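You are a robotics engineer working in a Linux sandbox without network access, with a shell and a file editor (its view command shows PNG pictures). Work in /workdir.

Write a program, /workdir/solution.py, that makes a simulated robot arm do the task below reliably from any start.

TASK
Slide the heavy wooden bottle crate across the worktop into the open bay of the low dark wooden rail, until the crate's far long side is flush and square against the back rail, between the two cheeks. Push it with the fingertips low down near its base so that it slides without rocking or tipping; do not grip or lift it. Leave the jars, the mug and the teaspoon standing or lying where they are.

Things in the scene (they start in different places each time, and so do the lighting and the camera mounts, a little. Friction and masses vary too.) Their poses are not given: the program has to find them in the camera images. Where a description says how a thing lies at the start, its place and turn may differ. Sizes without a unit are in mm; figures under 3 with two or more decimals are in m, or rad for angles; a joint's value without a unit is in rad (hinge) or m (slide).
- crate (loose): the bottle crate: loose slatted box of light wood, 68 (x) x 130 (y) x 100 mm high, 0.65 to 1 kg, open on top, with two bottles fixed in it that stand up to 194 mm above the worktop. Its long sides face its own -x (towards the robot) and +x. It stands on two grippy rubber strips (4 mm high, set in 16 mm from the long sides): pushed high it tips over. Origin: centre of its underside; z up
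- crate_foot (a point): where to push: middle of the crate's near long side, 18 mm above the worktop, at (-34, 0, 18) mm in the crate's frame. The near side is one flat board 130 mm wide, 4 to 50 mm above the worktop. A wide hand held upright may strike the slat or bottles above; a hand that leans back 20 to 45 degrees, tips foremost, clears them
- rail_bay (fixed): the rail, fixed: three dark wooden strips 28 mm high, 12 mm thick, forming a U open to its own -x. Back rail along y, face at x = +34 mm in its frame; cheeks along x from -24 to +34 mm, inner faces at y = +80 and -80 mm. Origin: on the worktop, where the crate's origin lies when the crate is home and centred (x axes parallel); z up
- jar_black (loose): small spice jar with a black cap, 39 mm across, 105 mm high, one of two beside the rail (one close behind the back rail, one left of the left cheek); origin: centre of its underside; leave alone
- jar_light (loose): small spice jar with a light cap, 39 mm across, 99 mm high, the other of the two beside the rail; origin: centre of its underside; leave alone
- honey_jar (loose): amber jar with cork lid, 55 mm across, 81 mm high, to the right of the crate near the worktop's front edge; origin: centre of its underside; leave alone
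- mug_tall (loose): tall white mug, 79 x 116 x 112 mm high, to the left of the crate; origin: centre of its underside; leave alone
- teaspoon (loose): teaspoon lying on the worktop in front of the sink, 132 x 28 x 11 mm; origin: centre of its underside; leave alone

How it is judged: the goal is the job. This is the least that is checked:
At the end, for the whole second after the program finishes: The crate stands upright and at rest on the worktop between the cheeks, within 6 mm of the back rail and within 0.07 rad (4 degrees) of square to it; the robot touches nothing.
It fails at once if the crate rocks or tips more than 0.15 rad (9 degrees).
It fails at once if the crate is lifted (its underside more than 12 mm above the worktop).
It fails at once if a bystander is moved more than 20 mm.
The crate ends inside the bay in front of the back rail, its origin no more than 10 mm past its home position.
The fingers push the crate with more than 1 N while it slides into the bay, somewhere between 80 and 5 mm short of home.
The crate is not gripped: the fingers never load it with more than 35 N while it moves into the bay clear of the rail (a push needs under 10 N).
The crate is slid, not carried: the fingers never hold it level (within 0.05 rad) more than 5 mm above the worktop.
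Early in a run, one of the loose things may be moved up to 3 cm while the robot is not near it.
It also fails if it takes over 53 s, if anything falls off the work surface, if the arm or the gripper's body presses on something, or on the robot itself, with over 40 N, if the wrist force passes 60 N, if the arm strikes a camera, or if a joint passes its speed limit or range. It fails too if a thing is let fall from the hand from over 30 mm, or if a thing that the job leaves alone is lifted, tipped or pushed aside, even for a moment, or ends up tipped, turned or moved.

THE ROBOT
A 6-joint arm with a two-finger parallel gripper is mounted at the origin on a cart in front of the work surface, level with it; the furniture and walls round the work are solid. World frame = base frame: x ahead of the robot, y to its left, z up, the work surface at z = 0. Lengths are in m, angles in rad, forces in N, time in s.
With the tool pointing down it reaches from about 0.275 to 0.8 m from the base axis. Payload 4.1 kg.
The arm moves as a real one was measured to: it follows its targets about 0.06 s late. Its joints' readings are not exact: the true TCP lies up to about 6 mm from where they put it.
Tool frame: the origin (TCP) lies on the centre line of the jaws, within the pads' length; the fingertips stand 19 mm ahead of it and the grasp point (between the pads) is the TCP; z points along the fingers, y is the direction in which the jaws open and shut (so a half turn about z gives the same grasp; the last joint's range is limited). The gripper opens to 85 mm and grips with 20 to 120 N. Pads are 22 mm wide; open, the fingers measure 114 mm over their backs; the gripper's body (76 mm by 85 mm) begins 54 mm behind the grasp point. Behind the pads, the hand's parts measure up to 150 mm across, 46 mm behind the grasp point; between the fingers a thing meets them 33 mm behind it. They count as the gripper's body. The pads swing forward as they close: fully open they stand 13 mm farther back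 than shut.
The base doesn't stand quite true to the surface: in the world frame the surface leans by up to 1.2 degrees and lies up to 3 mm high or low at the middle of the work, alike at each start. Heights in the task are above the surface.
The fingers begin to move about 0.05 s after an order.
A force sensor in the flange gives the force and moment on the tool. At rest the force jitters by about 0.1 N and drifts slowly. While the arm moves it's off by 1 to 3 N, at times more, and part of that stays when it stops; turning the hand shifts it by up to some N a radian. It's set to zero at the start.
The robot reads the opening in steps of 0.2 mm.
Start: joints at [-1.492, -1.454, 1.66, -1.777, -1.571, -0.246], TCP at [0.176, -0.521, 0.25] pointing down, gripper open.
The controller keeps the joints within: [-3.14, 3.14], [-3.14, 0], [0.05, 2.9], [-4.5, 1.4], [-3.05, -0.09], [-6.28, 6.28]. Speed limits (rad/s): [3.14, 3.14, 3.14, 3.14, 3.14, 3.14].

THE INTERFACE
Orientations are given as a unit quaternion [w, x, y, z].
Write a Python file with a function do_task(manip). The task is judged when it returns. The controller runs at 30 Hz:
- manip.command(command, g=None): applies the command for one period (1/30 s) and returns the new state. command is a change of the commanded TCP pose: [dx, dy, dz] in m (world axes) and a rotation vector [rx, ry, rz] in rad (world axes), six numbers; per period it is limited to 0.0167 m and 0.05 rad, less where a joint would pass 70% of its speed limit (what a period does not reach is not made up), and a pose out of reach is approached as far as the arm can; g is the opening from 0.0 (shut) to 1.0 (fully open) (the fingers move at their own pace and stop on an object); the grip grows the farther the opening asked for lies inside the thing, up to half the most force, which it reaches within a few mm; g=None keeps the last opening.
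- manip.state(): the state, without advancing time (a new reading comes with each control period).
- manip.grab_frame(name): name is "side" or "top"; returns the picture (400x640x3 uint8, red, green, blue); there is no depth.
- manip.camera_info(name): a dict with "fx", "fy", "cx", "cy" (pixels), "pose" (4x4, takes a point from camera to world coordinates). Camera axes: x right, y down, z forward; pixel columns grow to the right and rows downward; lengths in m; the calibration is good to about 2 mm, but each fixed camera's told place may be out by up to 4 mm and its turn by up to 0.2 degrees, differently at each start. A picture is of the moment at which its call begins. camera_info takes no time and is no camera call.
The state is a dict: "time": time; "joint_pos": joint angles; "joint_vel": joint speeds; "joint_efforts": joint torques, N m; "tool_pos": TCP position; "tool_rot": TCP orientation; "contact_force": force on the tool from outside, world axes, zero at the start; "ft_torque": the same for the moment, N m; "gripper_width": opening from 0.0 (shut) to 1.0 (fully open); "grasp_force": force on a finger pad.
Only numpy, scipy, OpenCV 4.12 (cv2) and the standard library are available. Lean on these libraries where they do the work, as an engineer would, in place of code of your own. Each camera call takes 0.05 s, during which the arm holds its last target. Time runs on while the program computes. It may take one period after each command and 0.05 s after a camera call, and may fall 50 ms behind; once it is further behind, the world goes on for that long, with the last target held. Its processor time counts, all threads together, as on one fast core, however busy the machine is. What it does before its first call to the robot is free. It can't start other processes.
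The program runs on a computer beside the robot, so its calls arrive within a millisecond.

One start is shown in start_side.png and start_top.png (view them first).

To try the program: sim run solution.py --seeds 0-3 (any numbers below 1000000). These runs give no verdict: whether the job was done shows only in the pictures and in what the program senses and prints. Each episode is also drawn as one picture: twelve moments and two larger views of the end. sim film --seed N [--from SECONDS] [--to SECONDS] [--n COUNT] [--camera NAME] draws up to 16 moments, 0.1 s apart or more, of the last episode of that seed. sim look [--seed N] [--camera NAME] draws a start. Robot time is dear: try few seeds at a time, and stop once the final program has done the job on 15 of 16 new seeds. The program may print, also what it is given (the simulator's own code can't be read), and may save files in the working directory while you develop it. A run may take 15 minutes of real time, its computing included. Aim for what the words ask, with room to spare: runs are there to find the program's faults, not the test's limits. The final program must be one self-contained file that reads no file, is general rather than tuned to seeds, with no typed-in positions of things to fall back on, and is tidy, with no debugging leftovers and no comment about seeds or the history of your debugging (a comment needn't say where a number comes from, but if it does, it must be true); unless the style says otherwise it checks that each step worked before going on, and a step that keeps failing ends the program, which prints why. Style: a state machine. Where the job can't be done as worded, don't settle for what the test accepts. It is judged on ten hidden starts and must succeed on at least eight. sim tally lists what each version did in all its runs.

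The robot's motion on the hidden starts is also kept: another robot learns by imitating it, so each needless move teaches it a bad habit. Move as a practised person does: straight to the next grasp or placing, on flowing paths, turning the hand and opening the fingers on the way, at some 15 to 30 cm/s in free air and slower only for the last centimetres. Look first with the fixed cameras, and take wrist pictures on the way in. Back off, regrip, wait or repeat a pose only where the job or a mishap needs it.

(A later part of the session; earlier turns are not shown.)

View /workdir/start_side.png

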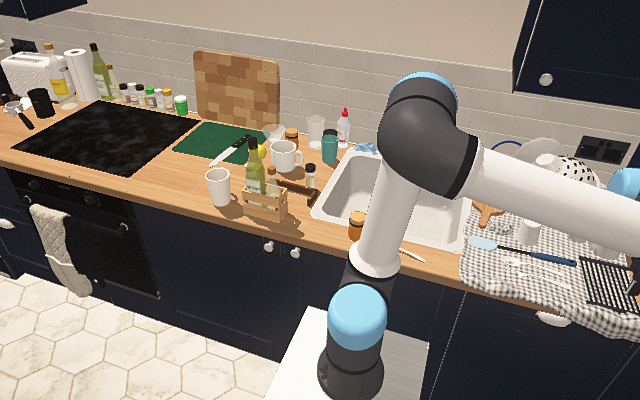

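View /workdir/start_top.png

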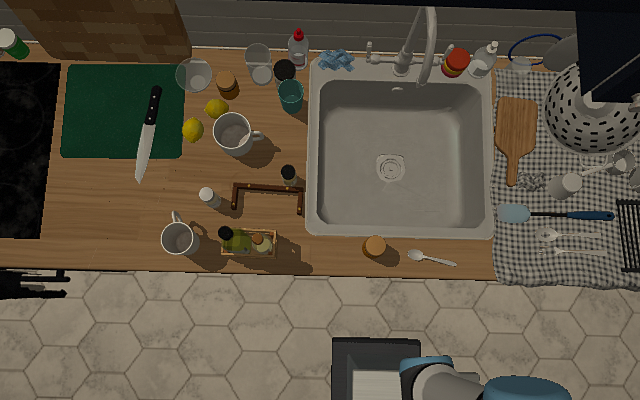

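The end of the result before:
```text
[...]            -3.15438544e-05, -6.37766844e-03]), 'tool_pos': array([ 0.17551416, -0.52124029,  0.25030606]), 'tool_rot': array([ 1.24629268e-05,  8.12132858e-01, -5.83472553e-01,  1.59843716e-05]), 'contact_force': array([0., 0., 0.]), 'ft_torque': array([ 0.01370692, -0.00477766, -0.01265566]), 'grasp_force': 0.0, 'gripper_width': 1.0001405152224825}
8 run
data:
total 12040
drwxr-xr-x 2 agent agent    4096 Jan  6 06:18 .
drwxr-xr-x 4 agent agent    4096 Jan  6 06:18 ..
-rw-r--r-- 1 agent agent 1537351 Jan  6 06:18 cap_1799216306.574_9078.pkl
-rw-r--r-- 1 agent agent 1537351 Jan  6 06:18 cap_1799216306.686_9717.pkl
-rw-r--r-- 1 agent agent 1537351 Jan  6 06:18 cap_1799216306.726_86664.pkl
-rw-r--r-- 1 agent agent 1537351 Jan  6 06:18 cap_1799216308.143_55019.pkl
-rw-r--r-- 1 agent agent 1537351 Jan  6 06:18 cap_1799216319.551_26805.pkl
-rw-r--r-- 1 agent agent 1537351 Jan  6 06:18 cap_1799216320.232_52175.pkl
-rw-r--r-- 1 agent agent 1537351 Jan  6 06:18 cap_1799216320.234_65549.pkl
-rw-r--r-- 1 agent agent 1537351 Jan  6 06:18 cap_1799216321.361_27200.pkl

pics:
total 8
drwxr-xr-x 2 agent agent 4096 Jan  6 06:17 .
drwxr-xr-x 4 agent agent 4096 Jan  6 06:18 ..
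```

```bash
cd /workdir; i=0; for k in 86664 9078 55019 9717 26805 65549 52175 27200; do mv data/cap_*_$k.pkl data/s$i.pkl; i=$((i+1)); done
cat > mont.py <<'E'
import cv2,pickle,numpy as np
def proj(info,P):
    T=np.linalg.inv(info['pose']);Q=np.atleast_2d(P)@T[:3,:3].T+T[:3,3]
    return np.c_[info['fx']*Q[:,0]/Q[:,2]+info['cx'],info['fy']*Q[:,1]/Q[:,2]+info['cy']]
for n in('top','side'):
    t=[]
    for i in range(8):
        d=pickle.load(open(f'data/s{i}.pkl','rb'))
        u,v=proj(d[n+'_info'],[.46,.42,.04])[0].astype(int)
        t.append(cv2.resize(d[n][v-65:v+55,u-85:u+85,::-1],None,fx=4,fy=4,interpolation=cv2.INTER_CUBIC))
    cv2.imwrite(f'm_{n}.png',cv2.vconcat([cv2.hconcat(t[j:j+2]) for j in range(0,8,2)]))
E
python3 mont.py; ls -R . | head -40
```

View /workdir/m_top.png

View /workdir/m_side.png

```text
.:
cap.py
data
m_side.png
m_top.png
mont.py
pics
start_side.png
start_top.png
z.png

./data:
s0.pkl
s1.pkl
s2.pkl
s3.pkl
s4.pkl
s5.pkl
s6.pkl
s7.pkl

./pics:
```

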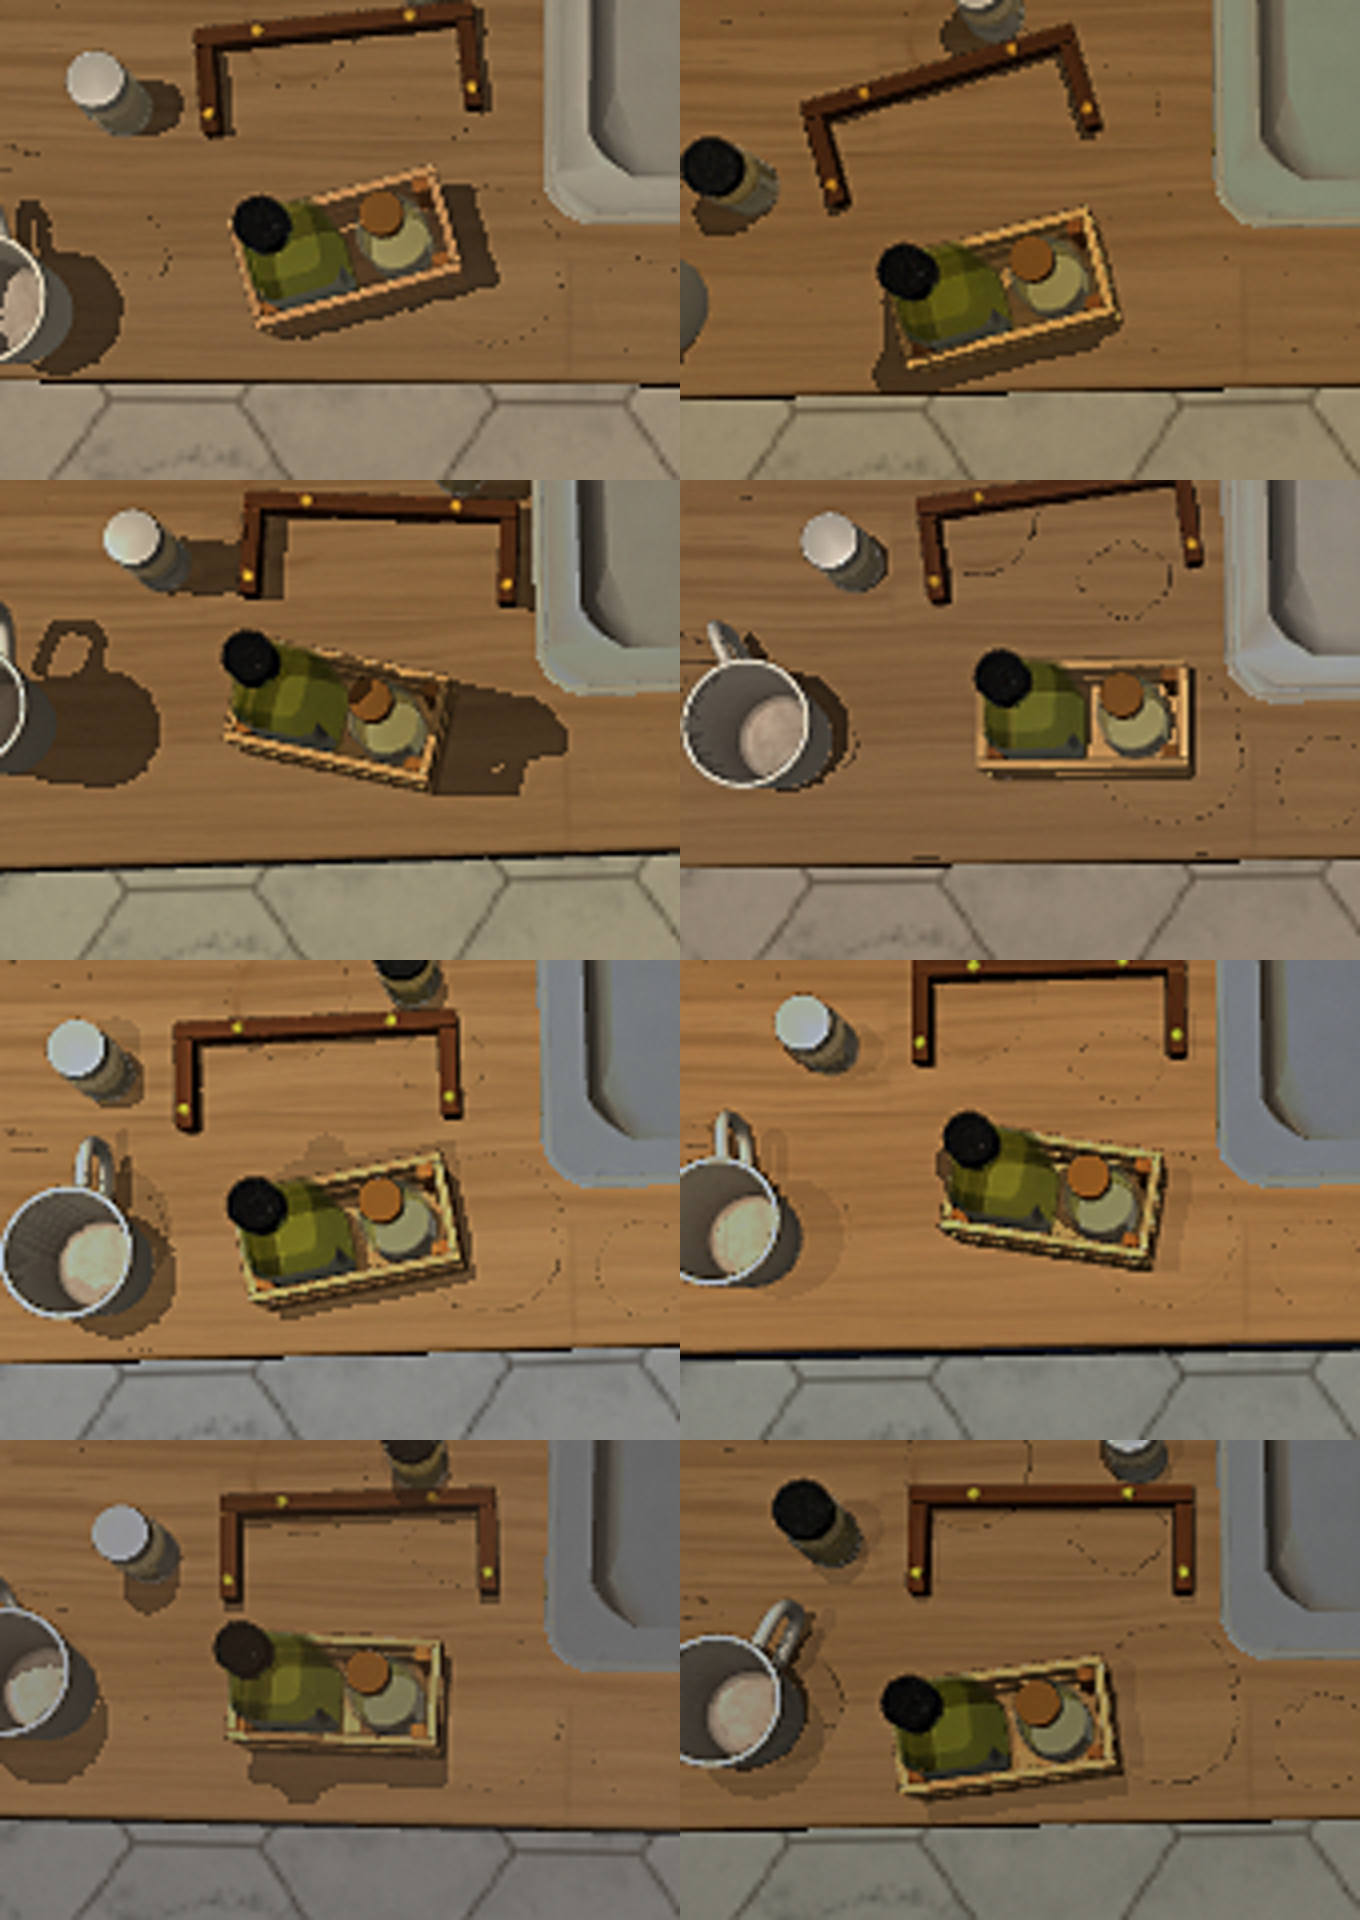

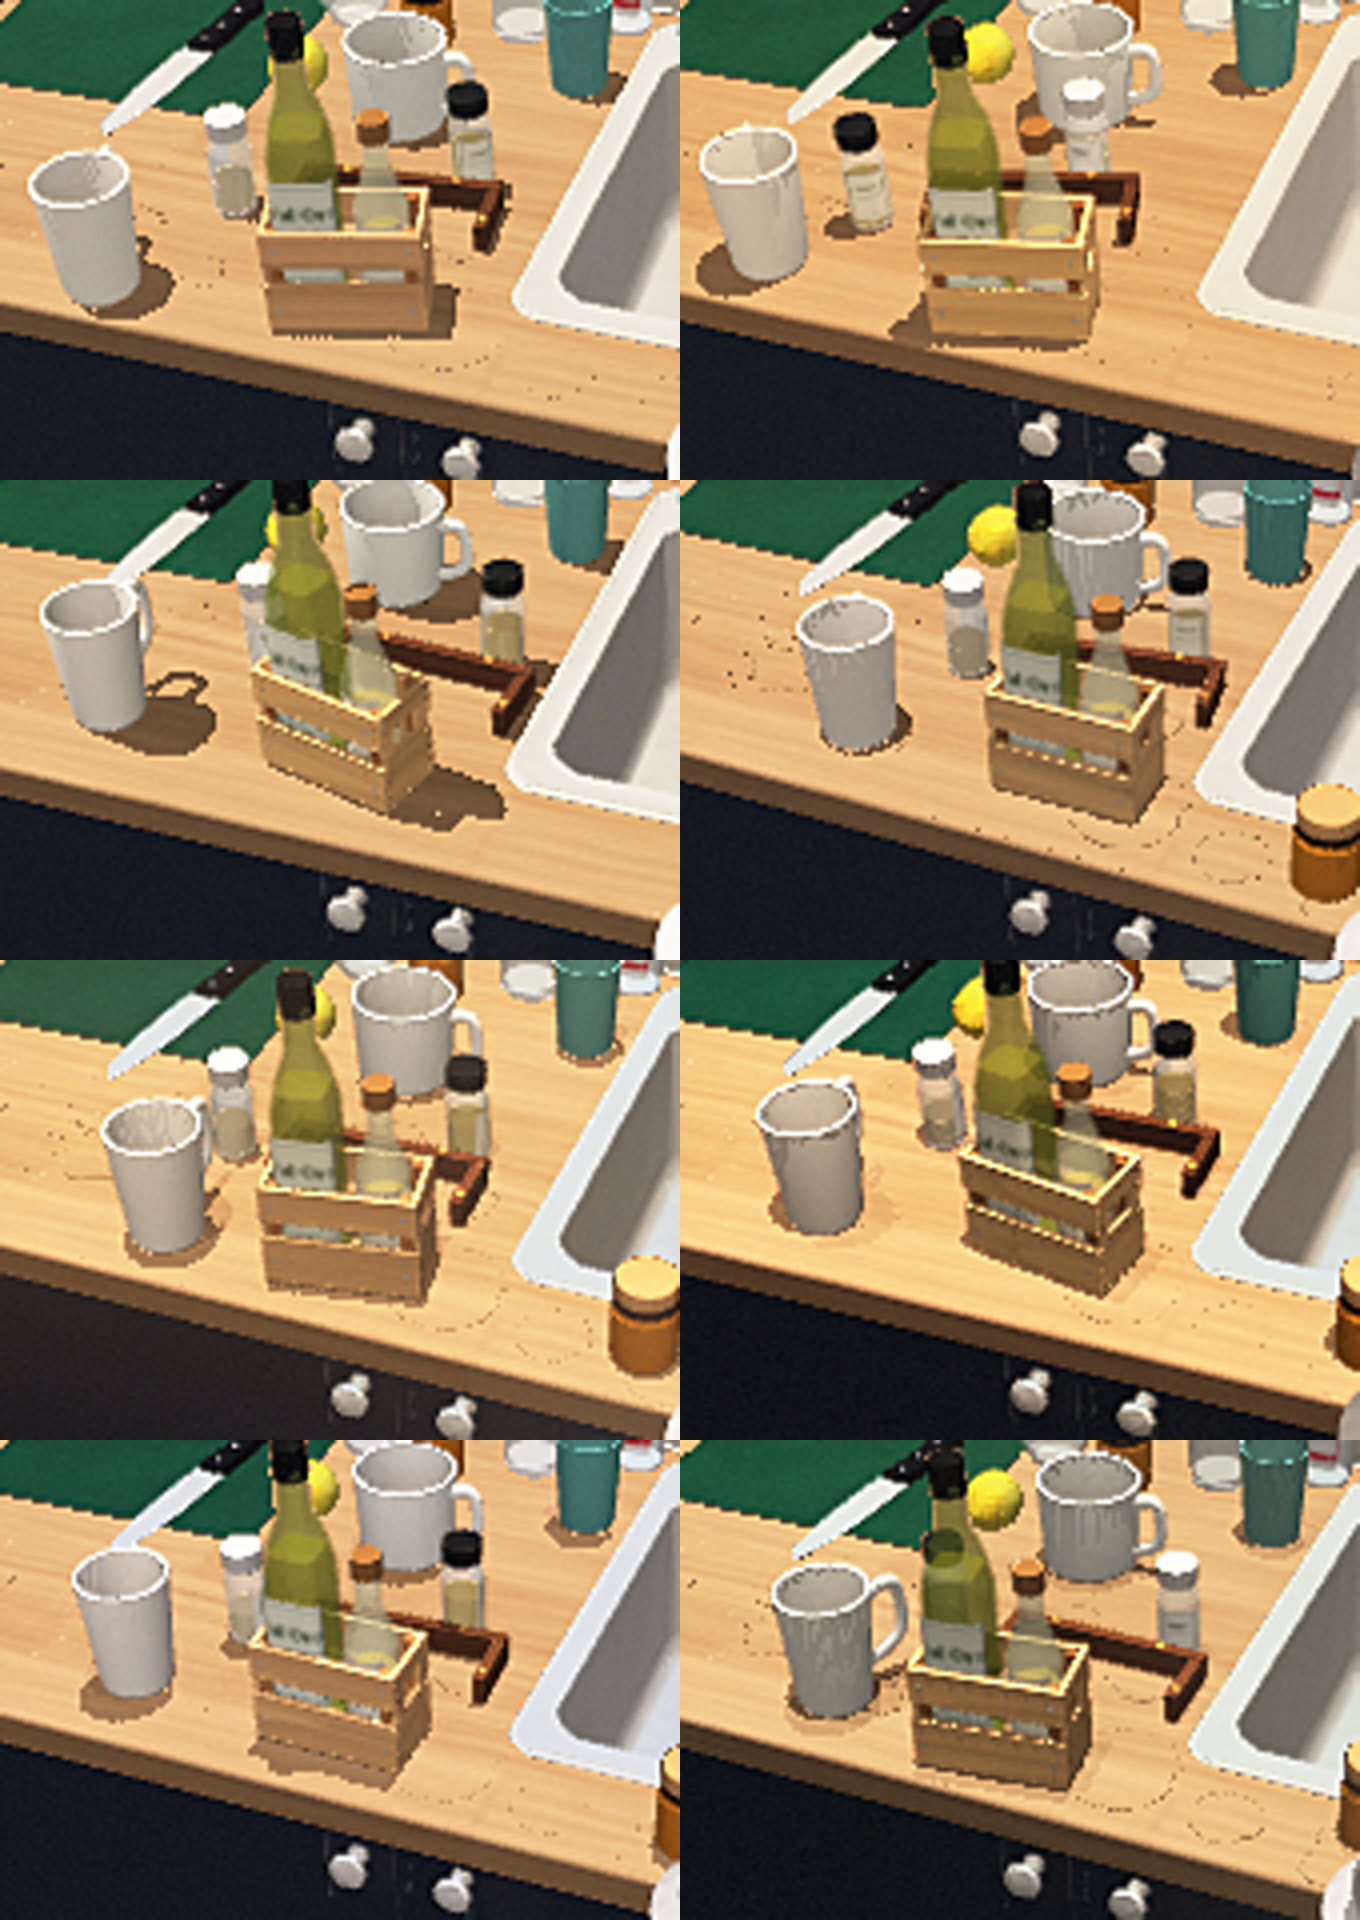

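```bash
cd /workdir; cat > feat.py <<'E'
import cv2,pickle,numpy as np
def proj(info,P):
    T=np.linalg.inv(info['pose']);Q=np.atleast_2d(P)@T[:3,:3].T+T[:3,3]
    return np.c_[info['fx']*Q[:,0]/Q[:,2]+info['cx'],info['fy']*Q[:,1]/Q[:,2]+info['cy']]
rows=[]
for i in range(8):
    d=pickle.load(open(f'data/s{i}.pkl','rb'))
    u,v=proj(d['top_info'],[.49,.42,.04])[0].astype(int)
    im=d['top'][v-55:v+55,u-55:u+55].astype(np.float32)
    L=np.log(im+8);med=np.median(L.reshape(-1,3),0);L=L-med
    red=L[...,0]-L[...,1]
    g=L[...,1]
    th=cv2.morphologyEx(np.exp(g),cv2.MORPH_TOPHAT,np.ones((5,5),np.uint8))
    dark=np.exp(L[...,0])
    f=[im[...,::-1]]+[np.repeat(np.clip(x,0,255)[...,None],3,2) for x in(128+red*300,th*400,dark*200)]
    rows.append(cv2.resize(np.hstack(f).astype(np.uint8),None,fx=2.2,fy=2.2,interpolation=cv2.INTER_CUBIC))
cv2.imwrite('z.png',np.hstack([np.vstack(rows[:4]),np.vstack(rows[4:])]))
E
python3 feat.py
```

View /workdir/z.png

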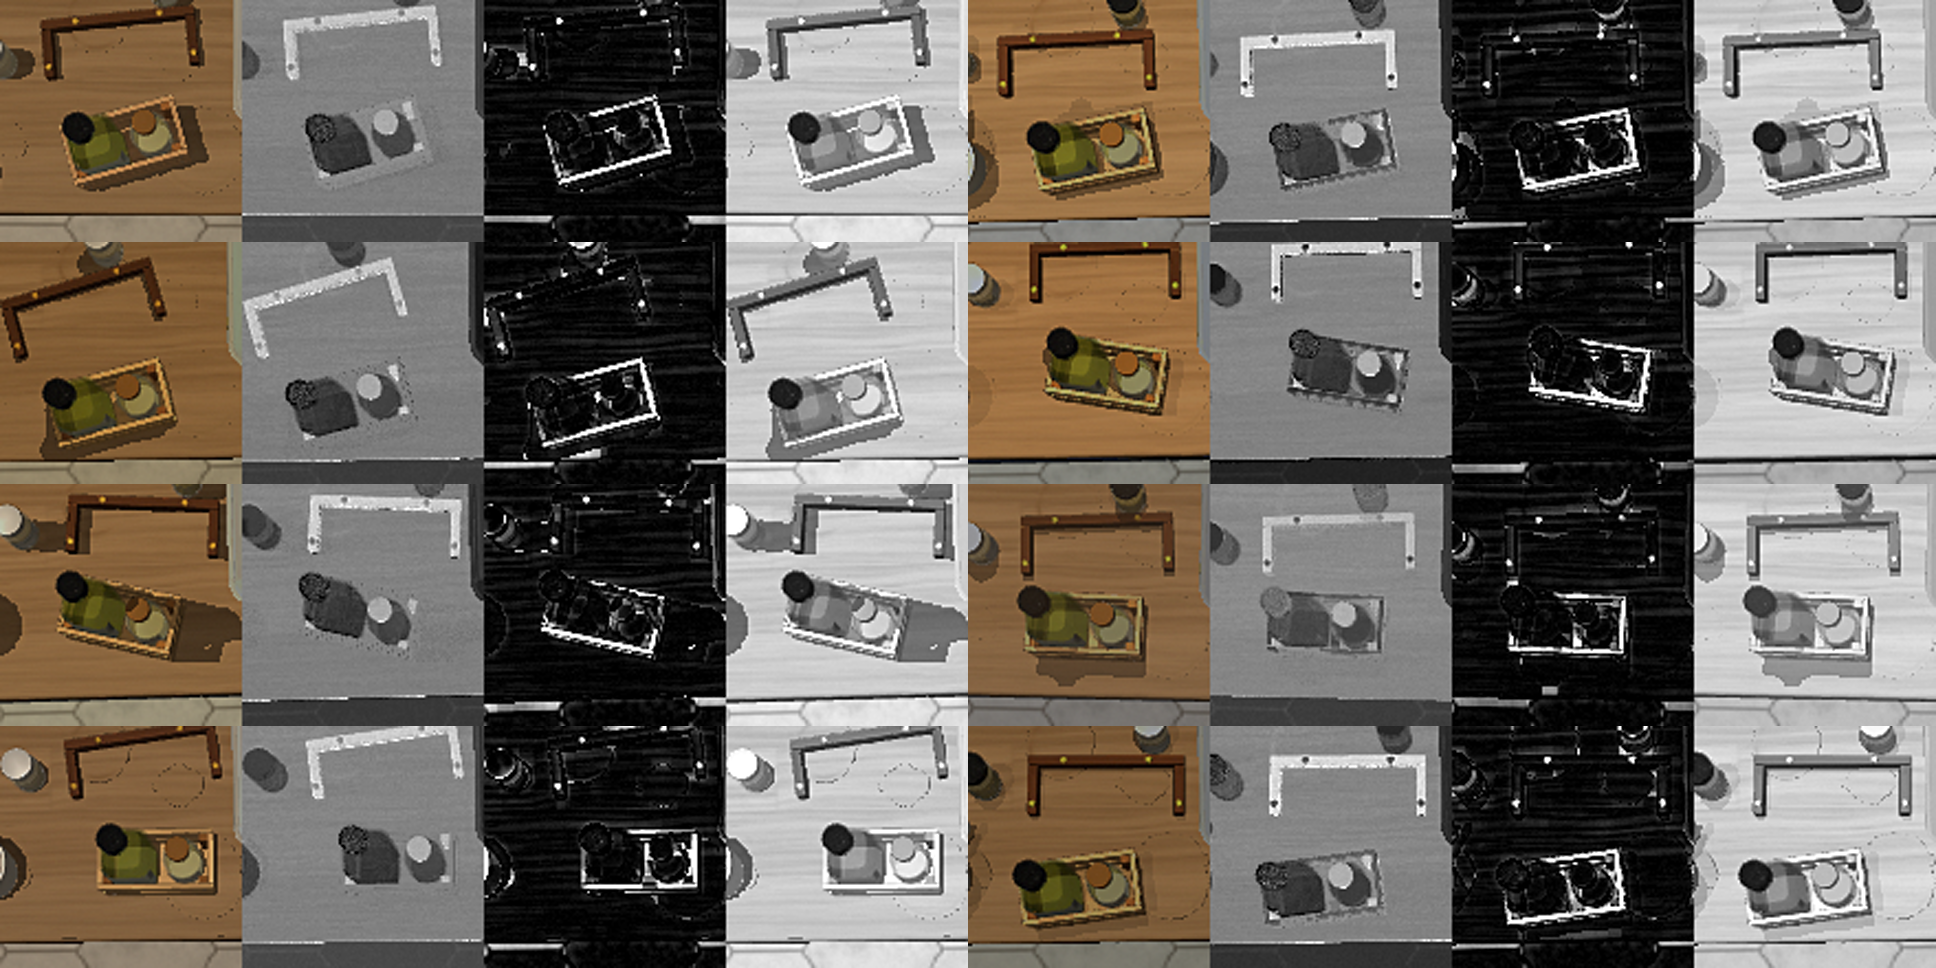

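```bash
cd /workdir; cat > geo.py <<'E'
import cv2,pickle,numpy as np
from scipy import ndimage as ni, optimize as op
np.set_printoptions(precision=1,suppress=True,linewidth=150)
def proj(info,P):
    T=np.linalg.inv(info['pose']);Q=np.atleast_2d(P)@T[:3,:3].T+T[:3,3]
    return np.c_[info['fx']*Q[:,0]/Q[:,2]+info['cx'],info['fy']*Q[:,1]/Q[:,2]+info['cy']]
def back(info,uv,z):
    T=info['pose'];r=T[:3,:3]@[(uv[0]-info['cx'])/info['fx'],(uv[1]-info['cy'])/info['fy'],1];return T[:3,3]+r*(z-T[2,3])/r[2]
def W(p,P):
    c,s=np.cos(p[2]),np.sin(p[2]);return np.c_[p[0]+c*P[:,0]-s*P[:,1],p[1]+s*P[:,0]+c*P[:,1],P[:,2]]
def line(a,b,z,n):return np.c_[np.linspace(a,b,n),np.full(n,z)]/1000
def sm(F,info,p,P):
    uv=proj(info,W(p,P));return ni.map_coordinates(F,[uv[:,1],uv[:,0]],order=1).mean()
rim=np.vstack([line((-31.5,-62.5),(-31.5,62.5),100,30),line((-31.5,-62.5),(31.5,-62.5),100,15),line((31.5,-62.5),(31.5,0),100,15),line((-31.5,62.5),(0,62.5),100,8)])
U=np.vstack([line((40,-86),(40,86),28,30),line((-20,86),(40,86),28,10),line((-20,-86),(40,-86),28,10)])
R=[];Rr=[];Rs=[];Rc=[]
for i in range(8):
    d=pickle.load(open(f'data/s{i}.pkl','rb'));info=d['top_info']
    u,v=proj(info,[.49,.42,.04])[0].astype(int)
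    L=np.log(d['top'].astype(np.float32)+8);L-=np.median(L[v-55:v+55,u-55:u+55].reshape(-1,3),0)
    red=L[...,0]-L[...,1];th=cv2.morphologyEx(np.exp(L[...,1]),cv2.MORPH_TOPHAT,np.ones((5,5),np.uint8))
    def fit(F,P,x0):
        F=cv2.GaussianBlur(F,(0,0),.8)
        b=max(([x,y,a] for x in np.arange(-.04,.04,.004)+x0[0] for y in np.arange(-.06,.06,.004)+x0[1] for a in np.arange(-.35,.36,.07)),key=lambda p:sm(F,info,p,P))
        return op.minimize(lambda p:-sm(F,info,p,P),b,method='Nelder-Mead',options=dict(initial_simplex=np.vstack([b,b+np.diag([.002,.002,.03])]),xatol=1e-5)).x
    r=fit(red,U,(.54,.42));c=fit(np.minimum(th,.5),rim,(.41,.42))
    cc,ss=np.cos(r[2]),np.sin(r[2]);dd=c-r
    print(i,r*1000,c*1000,'rel',np.array([cc*dd[0]+ss*dd[1],-ss*dd[0]+cc*dd[1],dd[2]])*1000)
    def rect(name,p,z,h=110):
        X,Y=np.meshgrid(-np.arange(-h,h+.1,.5),-np.arange(-h,h+.1,.5),indexing='ij')
        uv=proj(d[name+'_info'],W(p,np.c_[X.ravel(),Y.ravel(),np.full(X.size,z)]/1000)).reshape(*X.shape,2).astype(np.float32)
        return cv2.remap(d[name],uv,None,cv2.INTER_CUBIC).astype(float)
    R.append([rect('top',r,28),rect('top',c,100),rect('top',c,194),rect('top',c,150)])
M=np.mean(R,0)*1.5
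for m in M:
    for k in range(20,441,40):
        m[k,::4]=255;m[::4,k]=255
    m[220]=m[:,220]=(0,255,255)
cv2.imwrite('z.png',cv2.resize(np.clip(np.vstack([np.hstack(M[:2]),np.hstack(M[2:])]),0,255).astype(np.uint8)[...,::-1],None,fx=1.5,fy=1.5))
E
python3 geo.py
```

View /workdir/z.png

```text
0 [578.3 428.5  83.8] [452.2 460.5 272.6] rel [-122.9   42.5  188.8]
1 [550.5 466.5 276.4] [441.4 429.  247.1] rel [-115.2   -6.3  -29.3]
2 [580.4 399.2 -63.5] [407.1 427.6  11.5] rel [-174.7   17.3   75. ]
3 [590.7 398.9 120.3] [407.6 477.3  21. ] rel [-172.4   99.9  -99.3]
4 [547.4 437.2  31.1] [453.6 413.5 165.4] rel [-94.5 -20.8 134.3]
5 [593.8 404.5  23.4] [407.4 444.2 185.3] rel [-185.4   44.1  161.9]
6 [558.6 418.4  38.5] [402.5 477.3 -29.5] rel [-153.7   64.9  -68. ]
7 [553.6 401.5   7.6] [442.  426.5 118.2] rel [-111.4   25.8  110.5]
```

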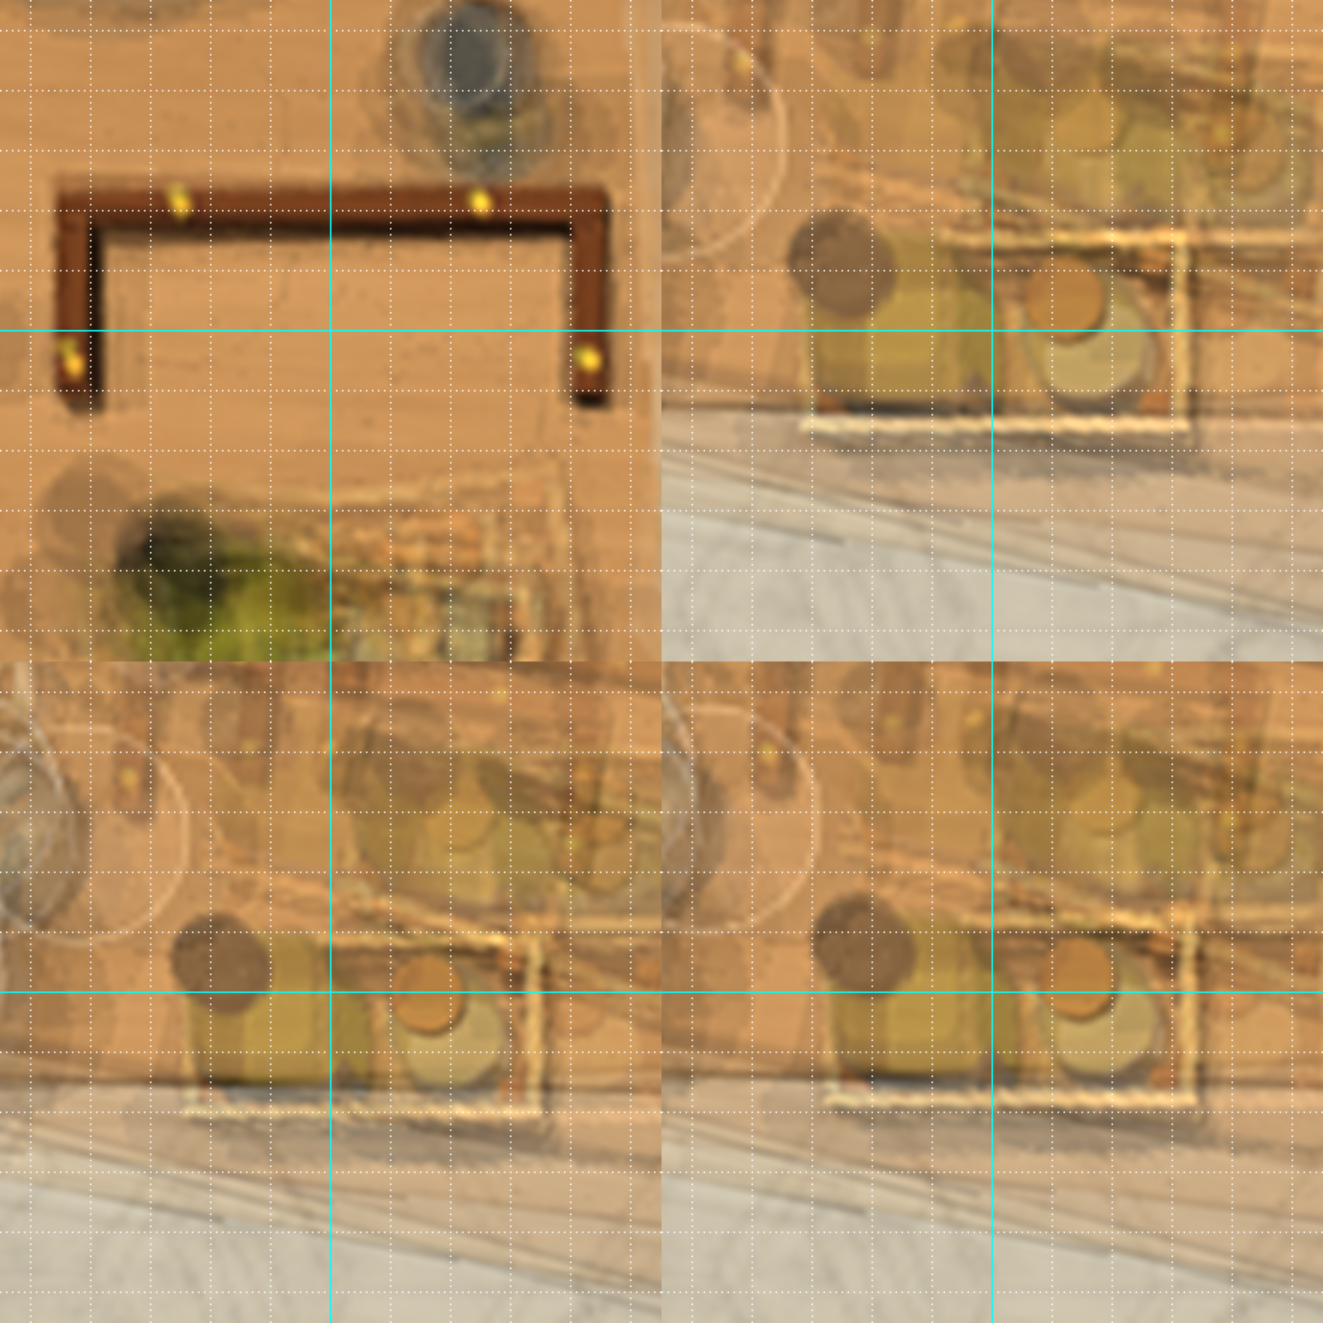

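```bash
cd /workdir; python3 - <<'E'
src=open('geo.py').read()
src=src.replace("c=fit(np.minimum(th,.5),rim,(.41,.42))","c=fit(np.minimum(th,.5)*(np.arange(400)[:,None]<proj(info,[.385,.42,.05])[0,1]),rim,(.46,.42))")
src=src.replace("rect('top',c,194),rect('top',c,150)","rect('top',c,260),rect('top',c,170)")
src=src.replace("    def rect(","""    si=d['side_info'];o=d['side'].copy();o=cv2.resize(o,None,fx=5,fy=5,interpolation=cv2.INTER_CUBIC)
    for P in [[0,.028,z] for z in(.15,.194,.25,.3)]+[[0,-.031,z] for z in(.15,.194)]+[[x,y,z] for x in(-.034,.034) for y in(-.065,.065) for z in(.004,.1)]:
        q=proj(si,W(c,np.array([P])))[0];cv2.circle(o,tuple(((q+.5)*5).astype(int)),3,(255,0,0),-1)
    q=(proj(si,W(c,np.array([[0,0,.13]])))[0]*5).astype(int);Rs.append(o[q[1]-280:q[1]+260,q[0]-170:q[0]+170,::-1])
    def rect(""")
src+="\ncv2.imwrite('z2.png',np.vstack([np.hstack(Rs[:4]),np.hstack(Rs[4:])]))"
exec(src)
E
```

View /workdir/z.png

View /workdir/z2.png

```text
0 [578.3 428.5  83.8] [465.5 413.5 283. ] rel [-113.6   -5.4  199.2]
1 [550.5 466.5 276.4] [441.4 429.  247.1] rel [-115.2   -6.3  -29.3]
2 [580.4 399.2 -63.5] [ 476.5  418.7 -237.8] rel [-104.9   12.8 -174.4]
3 [590.7 398.9 120.3] [472.1 377.6  -8. ] rel [-120.3   -6.8 -128.4]
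4 [547.4 437.2  31.1] [453.6 413.5 165.4] rel [-94.5 -20.8 134.3]
5 [593.8 404.5  23.4] [ 475.4  396.  -173.7] rel [-118.6   -5.7 -197.1]
6 [558.6 418.4  38.5] [463.3 420.2 -19.5] rel [-95.1   5.5 -58. ]
7 [553.6 401.5   7.6] [442.  426.5 118.2] rel [-111.4   25.8  110.6]
```

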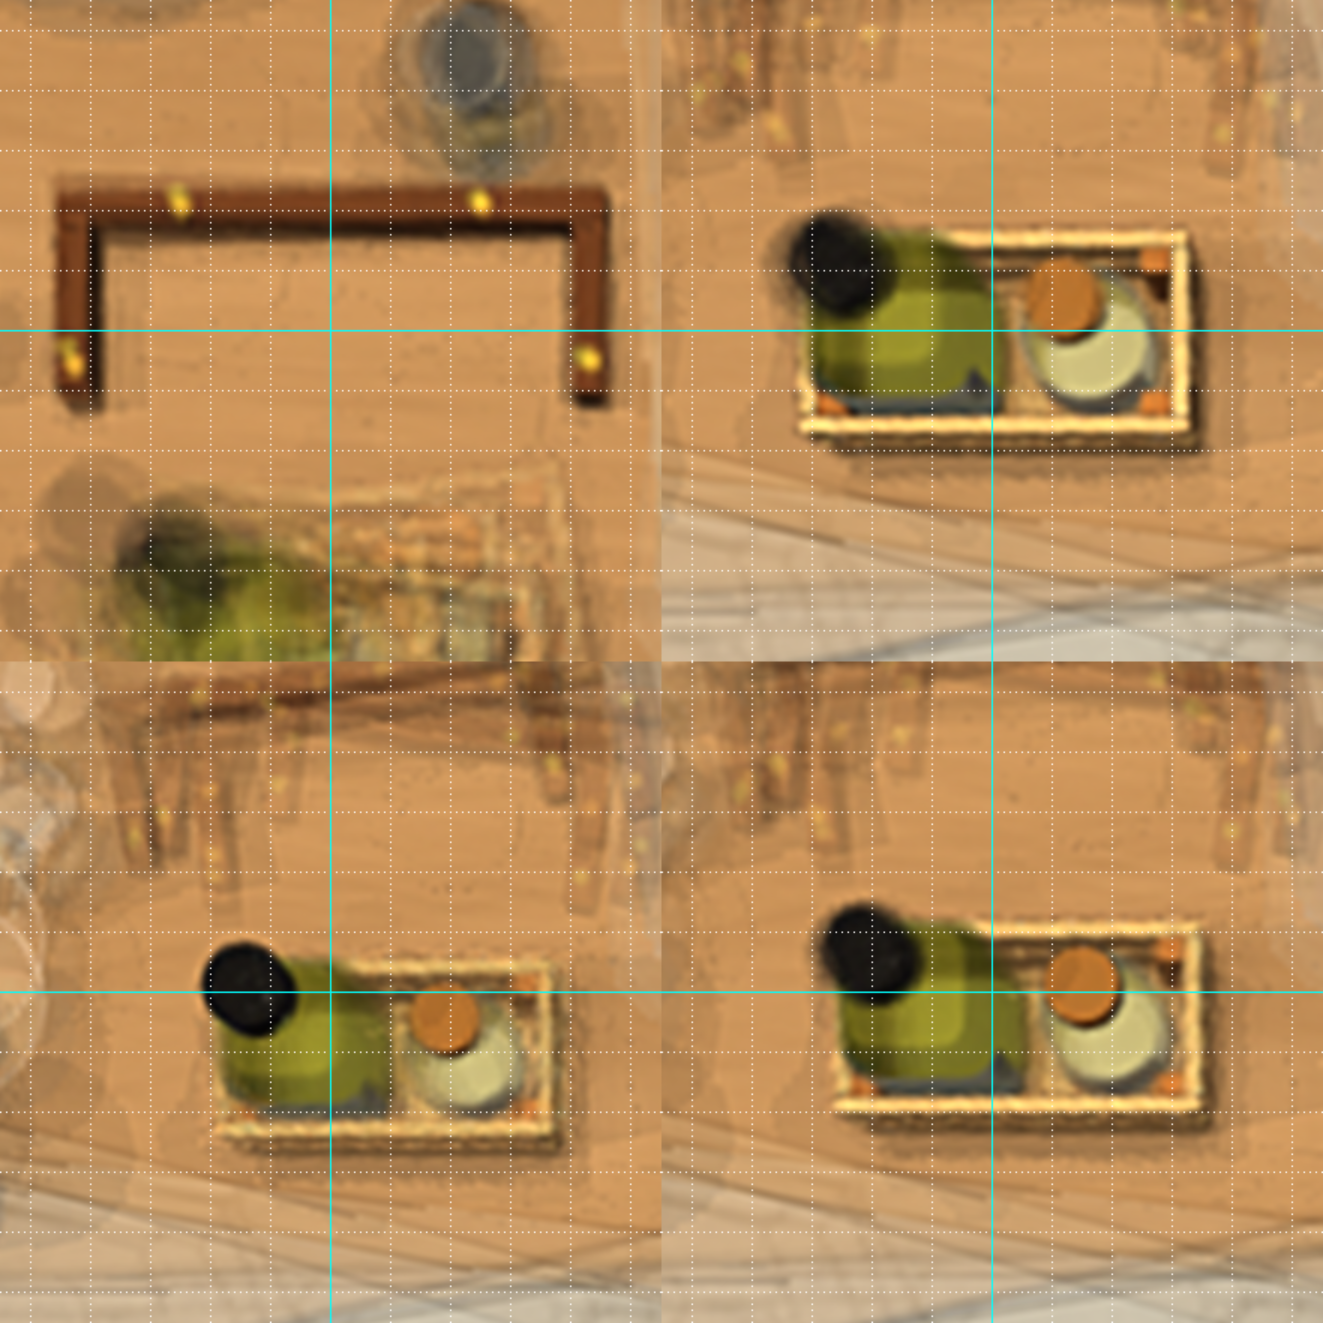

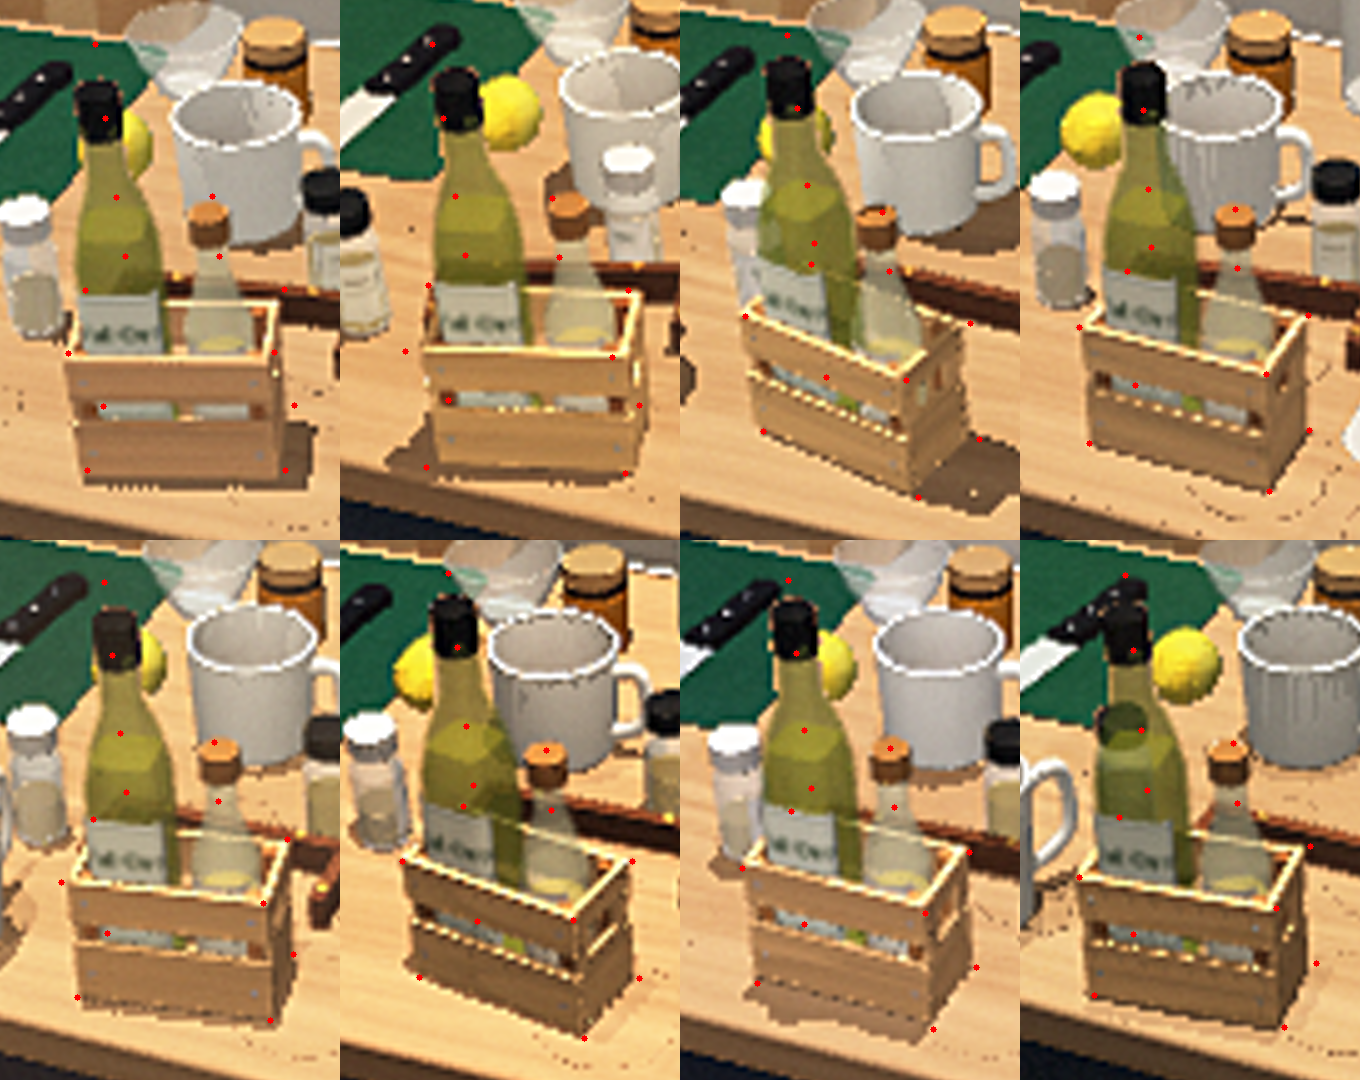

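```bash
cd /workdir; cat > solution.py <<'E'
"""Slide the bottle crate into the rail's bay with two spread fingertips.

The top camera finds the rail and the crate. The hand swings in behind the crate,
leaning back, and meets its near board low down. Two contacts fix the crate's turn
and the pads' friction carries it sideways, so the crate follows the hand: it is
steered onto the bay's centre line, then pressed home until the wrist feels the rail.

A planar pose is (x, y, yaw). A hand pose is (x, y, z, yaw, lean), its position being
the point midway between the fingertips' leading edges. Units are m, rad, N and s.
"""
from collections import deque

import cv2
import numpy as np
from scipy.interpolate import BPoly
from scipy.spatial.transform import Rotation

DT = 1 / 30

# Crate and rail, in their own frames.
CRATE_HALF = np.array([0.034, 0.065])
CHEEK_TIP_X = -0.024
CHEEK_Y = 0.080

# The hand while it pushes.
OPENING = 0.75
LEAN = np.radians(30)
TIP_EDGE = np.array([0.011, 0.0, 0.013])    # leading edge, tool frame, at OPENING
PUSH_HEIGHT = 0.019
STAND_OFF = 0.016                           # covers the camera's and the arm's errors

# Speeds and accelerations.
FREE_SPEED = 0.30
FREE_ACCEL = 0.5
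TOUCH_SPEED = 0.035
PUSH_SPEED = 0.06
PUSH_ACCEL = 0.15
SEAT_SPEED = 0.008

# Steering of the pushed crate.
MAX_CRAB = np.radians(35)                   # between its heading and its travel
MAX_CURVATURE = 8.0
STEER_LENGTH = 0.012                        # an error decays over this much travel

# Forces along the push.
TOUCH_FORCE = 1.5
SEAT_FORCE = 6.0                            # above the force of sliding
BUMP_FORCE = 15.0

MAX_TRIES = 3


# ---------------------------------------------------------------- planar geometry

def turn(vector, angle):
    c, s = np.cos(angle), np.sin(angle)
    return np.array([c * vector[0] - s * vector[1], s * vector[0] + c * vector[1]])


def compose(frame, pose):
    """The world pose of a pose given in a frame."""
    return np.append(frame[:2] + turn(pose, frame[2]), frame[2] + pose[2])


def relative(frame, pose):
    """A world pose as seen from a frame."""
    return np.append(turn(pose[:2] - frame[:2], -frame[2]), pose[2] - frame[2])


def heading(yaw):
    return np.array([np.cos(yaw), np.sin(yaw), 0.0])


# ---------------------------------------------------------------- vision

def line(start, end, z, count):
    """Model points along a level line; mm in, m out."""
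    return np.c_[np.linspace(start, end, count), np.full(count, z)] / 1000


def ring(centre, radius, z, count=8):
    """Model points round a level circle; mm in, m out."""
    angles = np.linspace(0, 2 * np.pi, count, endpoint=False)
    return np.c_[centre[0] + radius * np.cos(angles), centre[1] + radius * np.sin(angles),
                 np.full(count, z)] / 1000


# A model is a list of (feature map, weight, points at which that feature shows).
RAIL_MODEL = [
    ("red", 0.6, np.vstack([line((40, -86), (40, 86), 20, 16), line((-20, 86), (30, 86), 20, 6),
                            line((-20, -86), (30, -86), 20, 6)])),
    ("red", -0.6, np.vstack([line((18, -60), (18, 60), 20, 6), line((62, -80), (62, 80), 20, 6)])),
    ("ridge", 0.4, np.vstack([line((40, -50), (40, 50), 29, 2), line((-12, -86), (-12, 86), 29, 2)])),
]
CRATE_MODEL = [
    ("ridge", 0.55, np.vstack([line((-31.5, -62.5), (-31.5, 62.5), 100, 24),
                               line((-26, -62.5), (26, -62.5), 100, 10),
                               line((31.5, -62.5), (31.5, 0), 100, 12),
                               line((-26, 62.5), (-10, 62.5), 100, 4)])),
    ("black", 0.15, ring((0, 28), 9, 268)),
    ("red", 0.15, ring((0, -31), 7, 192)),
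    ("green", 0.15, np.vstack([line((-15, 12), (-15, 42), 130, 4), line((-5, 12), (-5, 30), 130, 3)])),
]
MIN_SCORE = 0.45


class Picture:
    """A picture from the top camera, as feature maps (0 to 1) that models are fitted to."""

    def __init__(self, rgb, info):
        self.lens = np.array([[info["fx"], 0, info["cx"]], [0, info["fy"], info["cy"]], [0, 0, 1]])
        self.projection = self.lens @ np.linalg.inv(info["pose"])[:3]
        image = rgb.astype(np.float32) + 8
        # Colours are taken relative to the wooden worktop's, which cancels the lighting.
        r, g, b = image[::4, ::4].reshape(-1, 3).T
        wood = (r > 1.15 * g) & (g > 1.25 * b) & (r > 60)
        r, g = image[..., 0] / np.median(r[wood]), image[..., 1] / np.median(g[wood])
        redness = np.log(r / g)
        maps = {"red": redness / 0.2,
                "green": -redness / 0.2,
                "black": (0.55 - r) / 0.25,
                "ridge": cv2.morphologyEx(g, cv2.MORPH_TOPHAT, np.ones((5, 5), np.uint8)) / 0.5}
        self.maps = {name: cv2.GaussianBlur(np.clip(m, 0, 1).astype(np.float32), (5, 5), 0.8)
                     for name, m in maps.items()}

    def score(self, model, poses):
        """How well the model matches at each of the planar poses; 1 is a perfect match."""
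        x, y, yaw = poses.astype(np.float32).T[:, :, None]
        c, s = np.cos(yaw), np.sin(yaw)
        total = 0
        for feature, weight, points in model:
            px, py, pz = points.astype(np.float32).T
            wx, wy = x + c * px - s * py, y + s * px + c * py
            u, v, w = (p[0] * wx + p[1] * wy + (p[2] * pz + p[3])
                       for p in self.projection.astype(np.float32))
            total = total + weight * cv2.remap(self.maps[feature], u / w, v / w,
                                               cv2.INTER_LINEAR).mean(axis=1)
        return total

    def fit(self, model, guess, span):
        """Coarse-to-fine search within guess +- span; returns the best pose and its score."""
        step = np.array([0.004, 0.004, 0.07])
        counts = np.ceil(np.asarray(span) / step)
        pose = np.asarray(guess, float)
        for _ in range(5):
            grid = np.meshgrid(*(np.arange(-n, n + 1) for n in counts))
            poses = pose + step * np.stack(grid, axis=-1).reshape(-1, 3)
            scores = self.score(model, poses)
            pose, step, counts = poses[scores.argmax()], step / 2, (2, 2, 2)
        return pose, scores.max()

    def find_rail(self):
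        """Try the rail's model on every reddish patch of about its size within reach."""
        _, _, stats, centres = cv2.connectedComponentsWithStats((self.maps["red"] > 0.5).astype(np.uint8))
        to_worktop = np.linalg.inv(self.projection[:, [0, 1, 3]])
        fits = [(None, 0.0)]
        for (_, _, width, height, area), centre in zip(stats[1:], centres[1:]):
            point = to_worktop @ np.append(centre, 1)
            point = point[:2] / point[2]
            if area > 120 and 25 < max(width, height) < 130 and np.linalg.norm(point) < 0.95:
                fits.append(self.fit(RAIL_MODEL, [point[0] - 0.03, point[1], 0], [0.03, 0.05, 0.55]))
        pose, score = max(fits, key=lambda fit: fit[1])
        return pose if score > MIN_SCORE else None

    def find_crate(self, guess, span):
        pose, score = self.fit(CRATE_MODEL, guess, span)
        return pose if score > MIN_SCORE else None
E
cat > tv.py <<'E'
import pickle,time,glob,sys,numpy as np,solution as S
np.set_printoptions(precision=1,suppress=True,linewidth=150)
for i in range(8):
    d=pickle.load(open(f'data/s{i}.pkl','rb'))
    t=time.process_time();p=S.Picture(d['top'],d['top_info']);t1=time.process_time();r=p.find_rail();t2=time.process_time()
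    c,s=p.fit(S.CRATE_MODEL,S.compose(r,[-.12,0,0]),[.07,.08,.42]);t3=time.process_time()
    p.fit(S.CRATE_MODEL,c,[.036,.036,.2]);t4=time.process_time()
    print(i,r*1e3,p.score(S.RAIL_MODEL,r[None])*100,c*1e3,round(s*100),S.relative(r,c)*1e3,np.diff([t,t1,t2,t3,t4])*1e3,[round(100*float(p.score([(f,1,P)],c[None])[0])) for f,w,P in S.CRATE_MODEL],[round(100*float(p.score([(f,1,P)],r[None])[0])) for f,w,P in S.RAIL_MODEL])
E
python3 tv.py
```

```text
0 [580.6 427.3 109.4] [83.8] [465.4 413.7 280. ] 81 [-116.1   -0.9  170.6] [23.9 27.6 84.1  9.8] [74, 99, 70, 100] [89, 3, 81]
1 [550.3 466.8 275.6] [85.1] [441.6 428.9 245. ] 82 [-114.9   -6.9  -30.6] [13.3 28.5 85.6 10.5] [76, 99, 71, 100] [92, 3, 79]
2 [581.5 398.5 -61.3] [85.4] [ 476.2  417.6 -245. ] 74 [-106.2   12.6 -183.8] [ 6.5 18.3 82.4 13.2] [63, 99, 64, 100] [90, 1, 80]
3 [592.3 398.2 140. ] [84.1] [472.  377.5  -4.4] 78 [-122.    -3.8 -144.4] [ 8.4 26.4 68.2 13. ] [70, 99, 68, 99] [90, 2, 77]
4 [552.4 438.9  17.5] [82.4] [453.7 413.3 166.3] 84 [-99.2 -23.9 148.8] [ 6.3 26.  71.   8.8] [78, 99, 73, 100] [89, 5, 79]
5 [597.4 404.8  17.5] [84.3] [ 475.4  395.9 -175. ] 82 [-122.1   -6.7 -192.5] [12.9 25.1 74.  12.8] [76, 99, 69, 100] [87, 2, 83]
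6 [558.8 418.1  43.8] [70.7] [463.2 420.1 -17.5] 77 [-95.5   6.2 -61.3] [ 6.5 27.9 73.2  9.4] [69, 93, 67, 98] [76, 6, 71]
7 [557.4 403.4  -8.8] [82.4] [441.9 426.2 118.1] 83 [-115.7   21.8  126.9] [ 9.5 27.5 74.7  9.2] [77, 100, 72, 100] [88, 3, 79]
```

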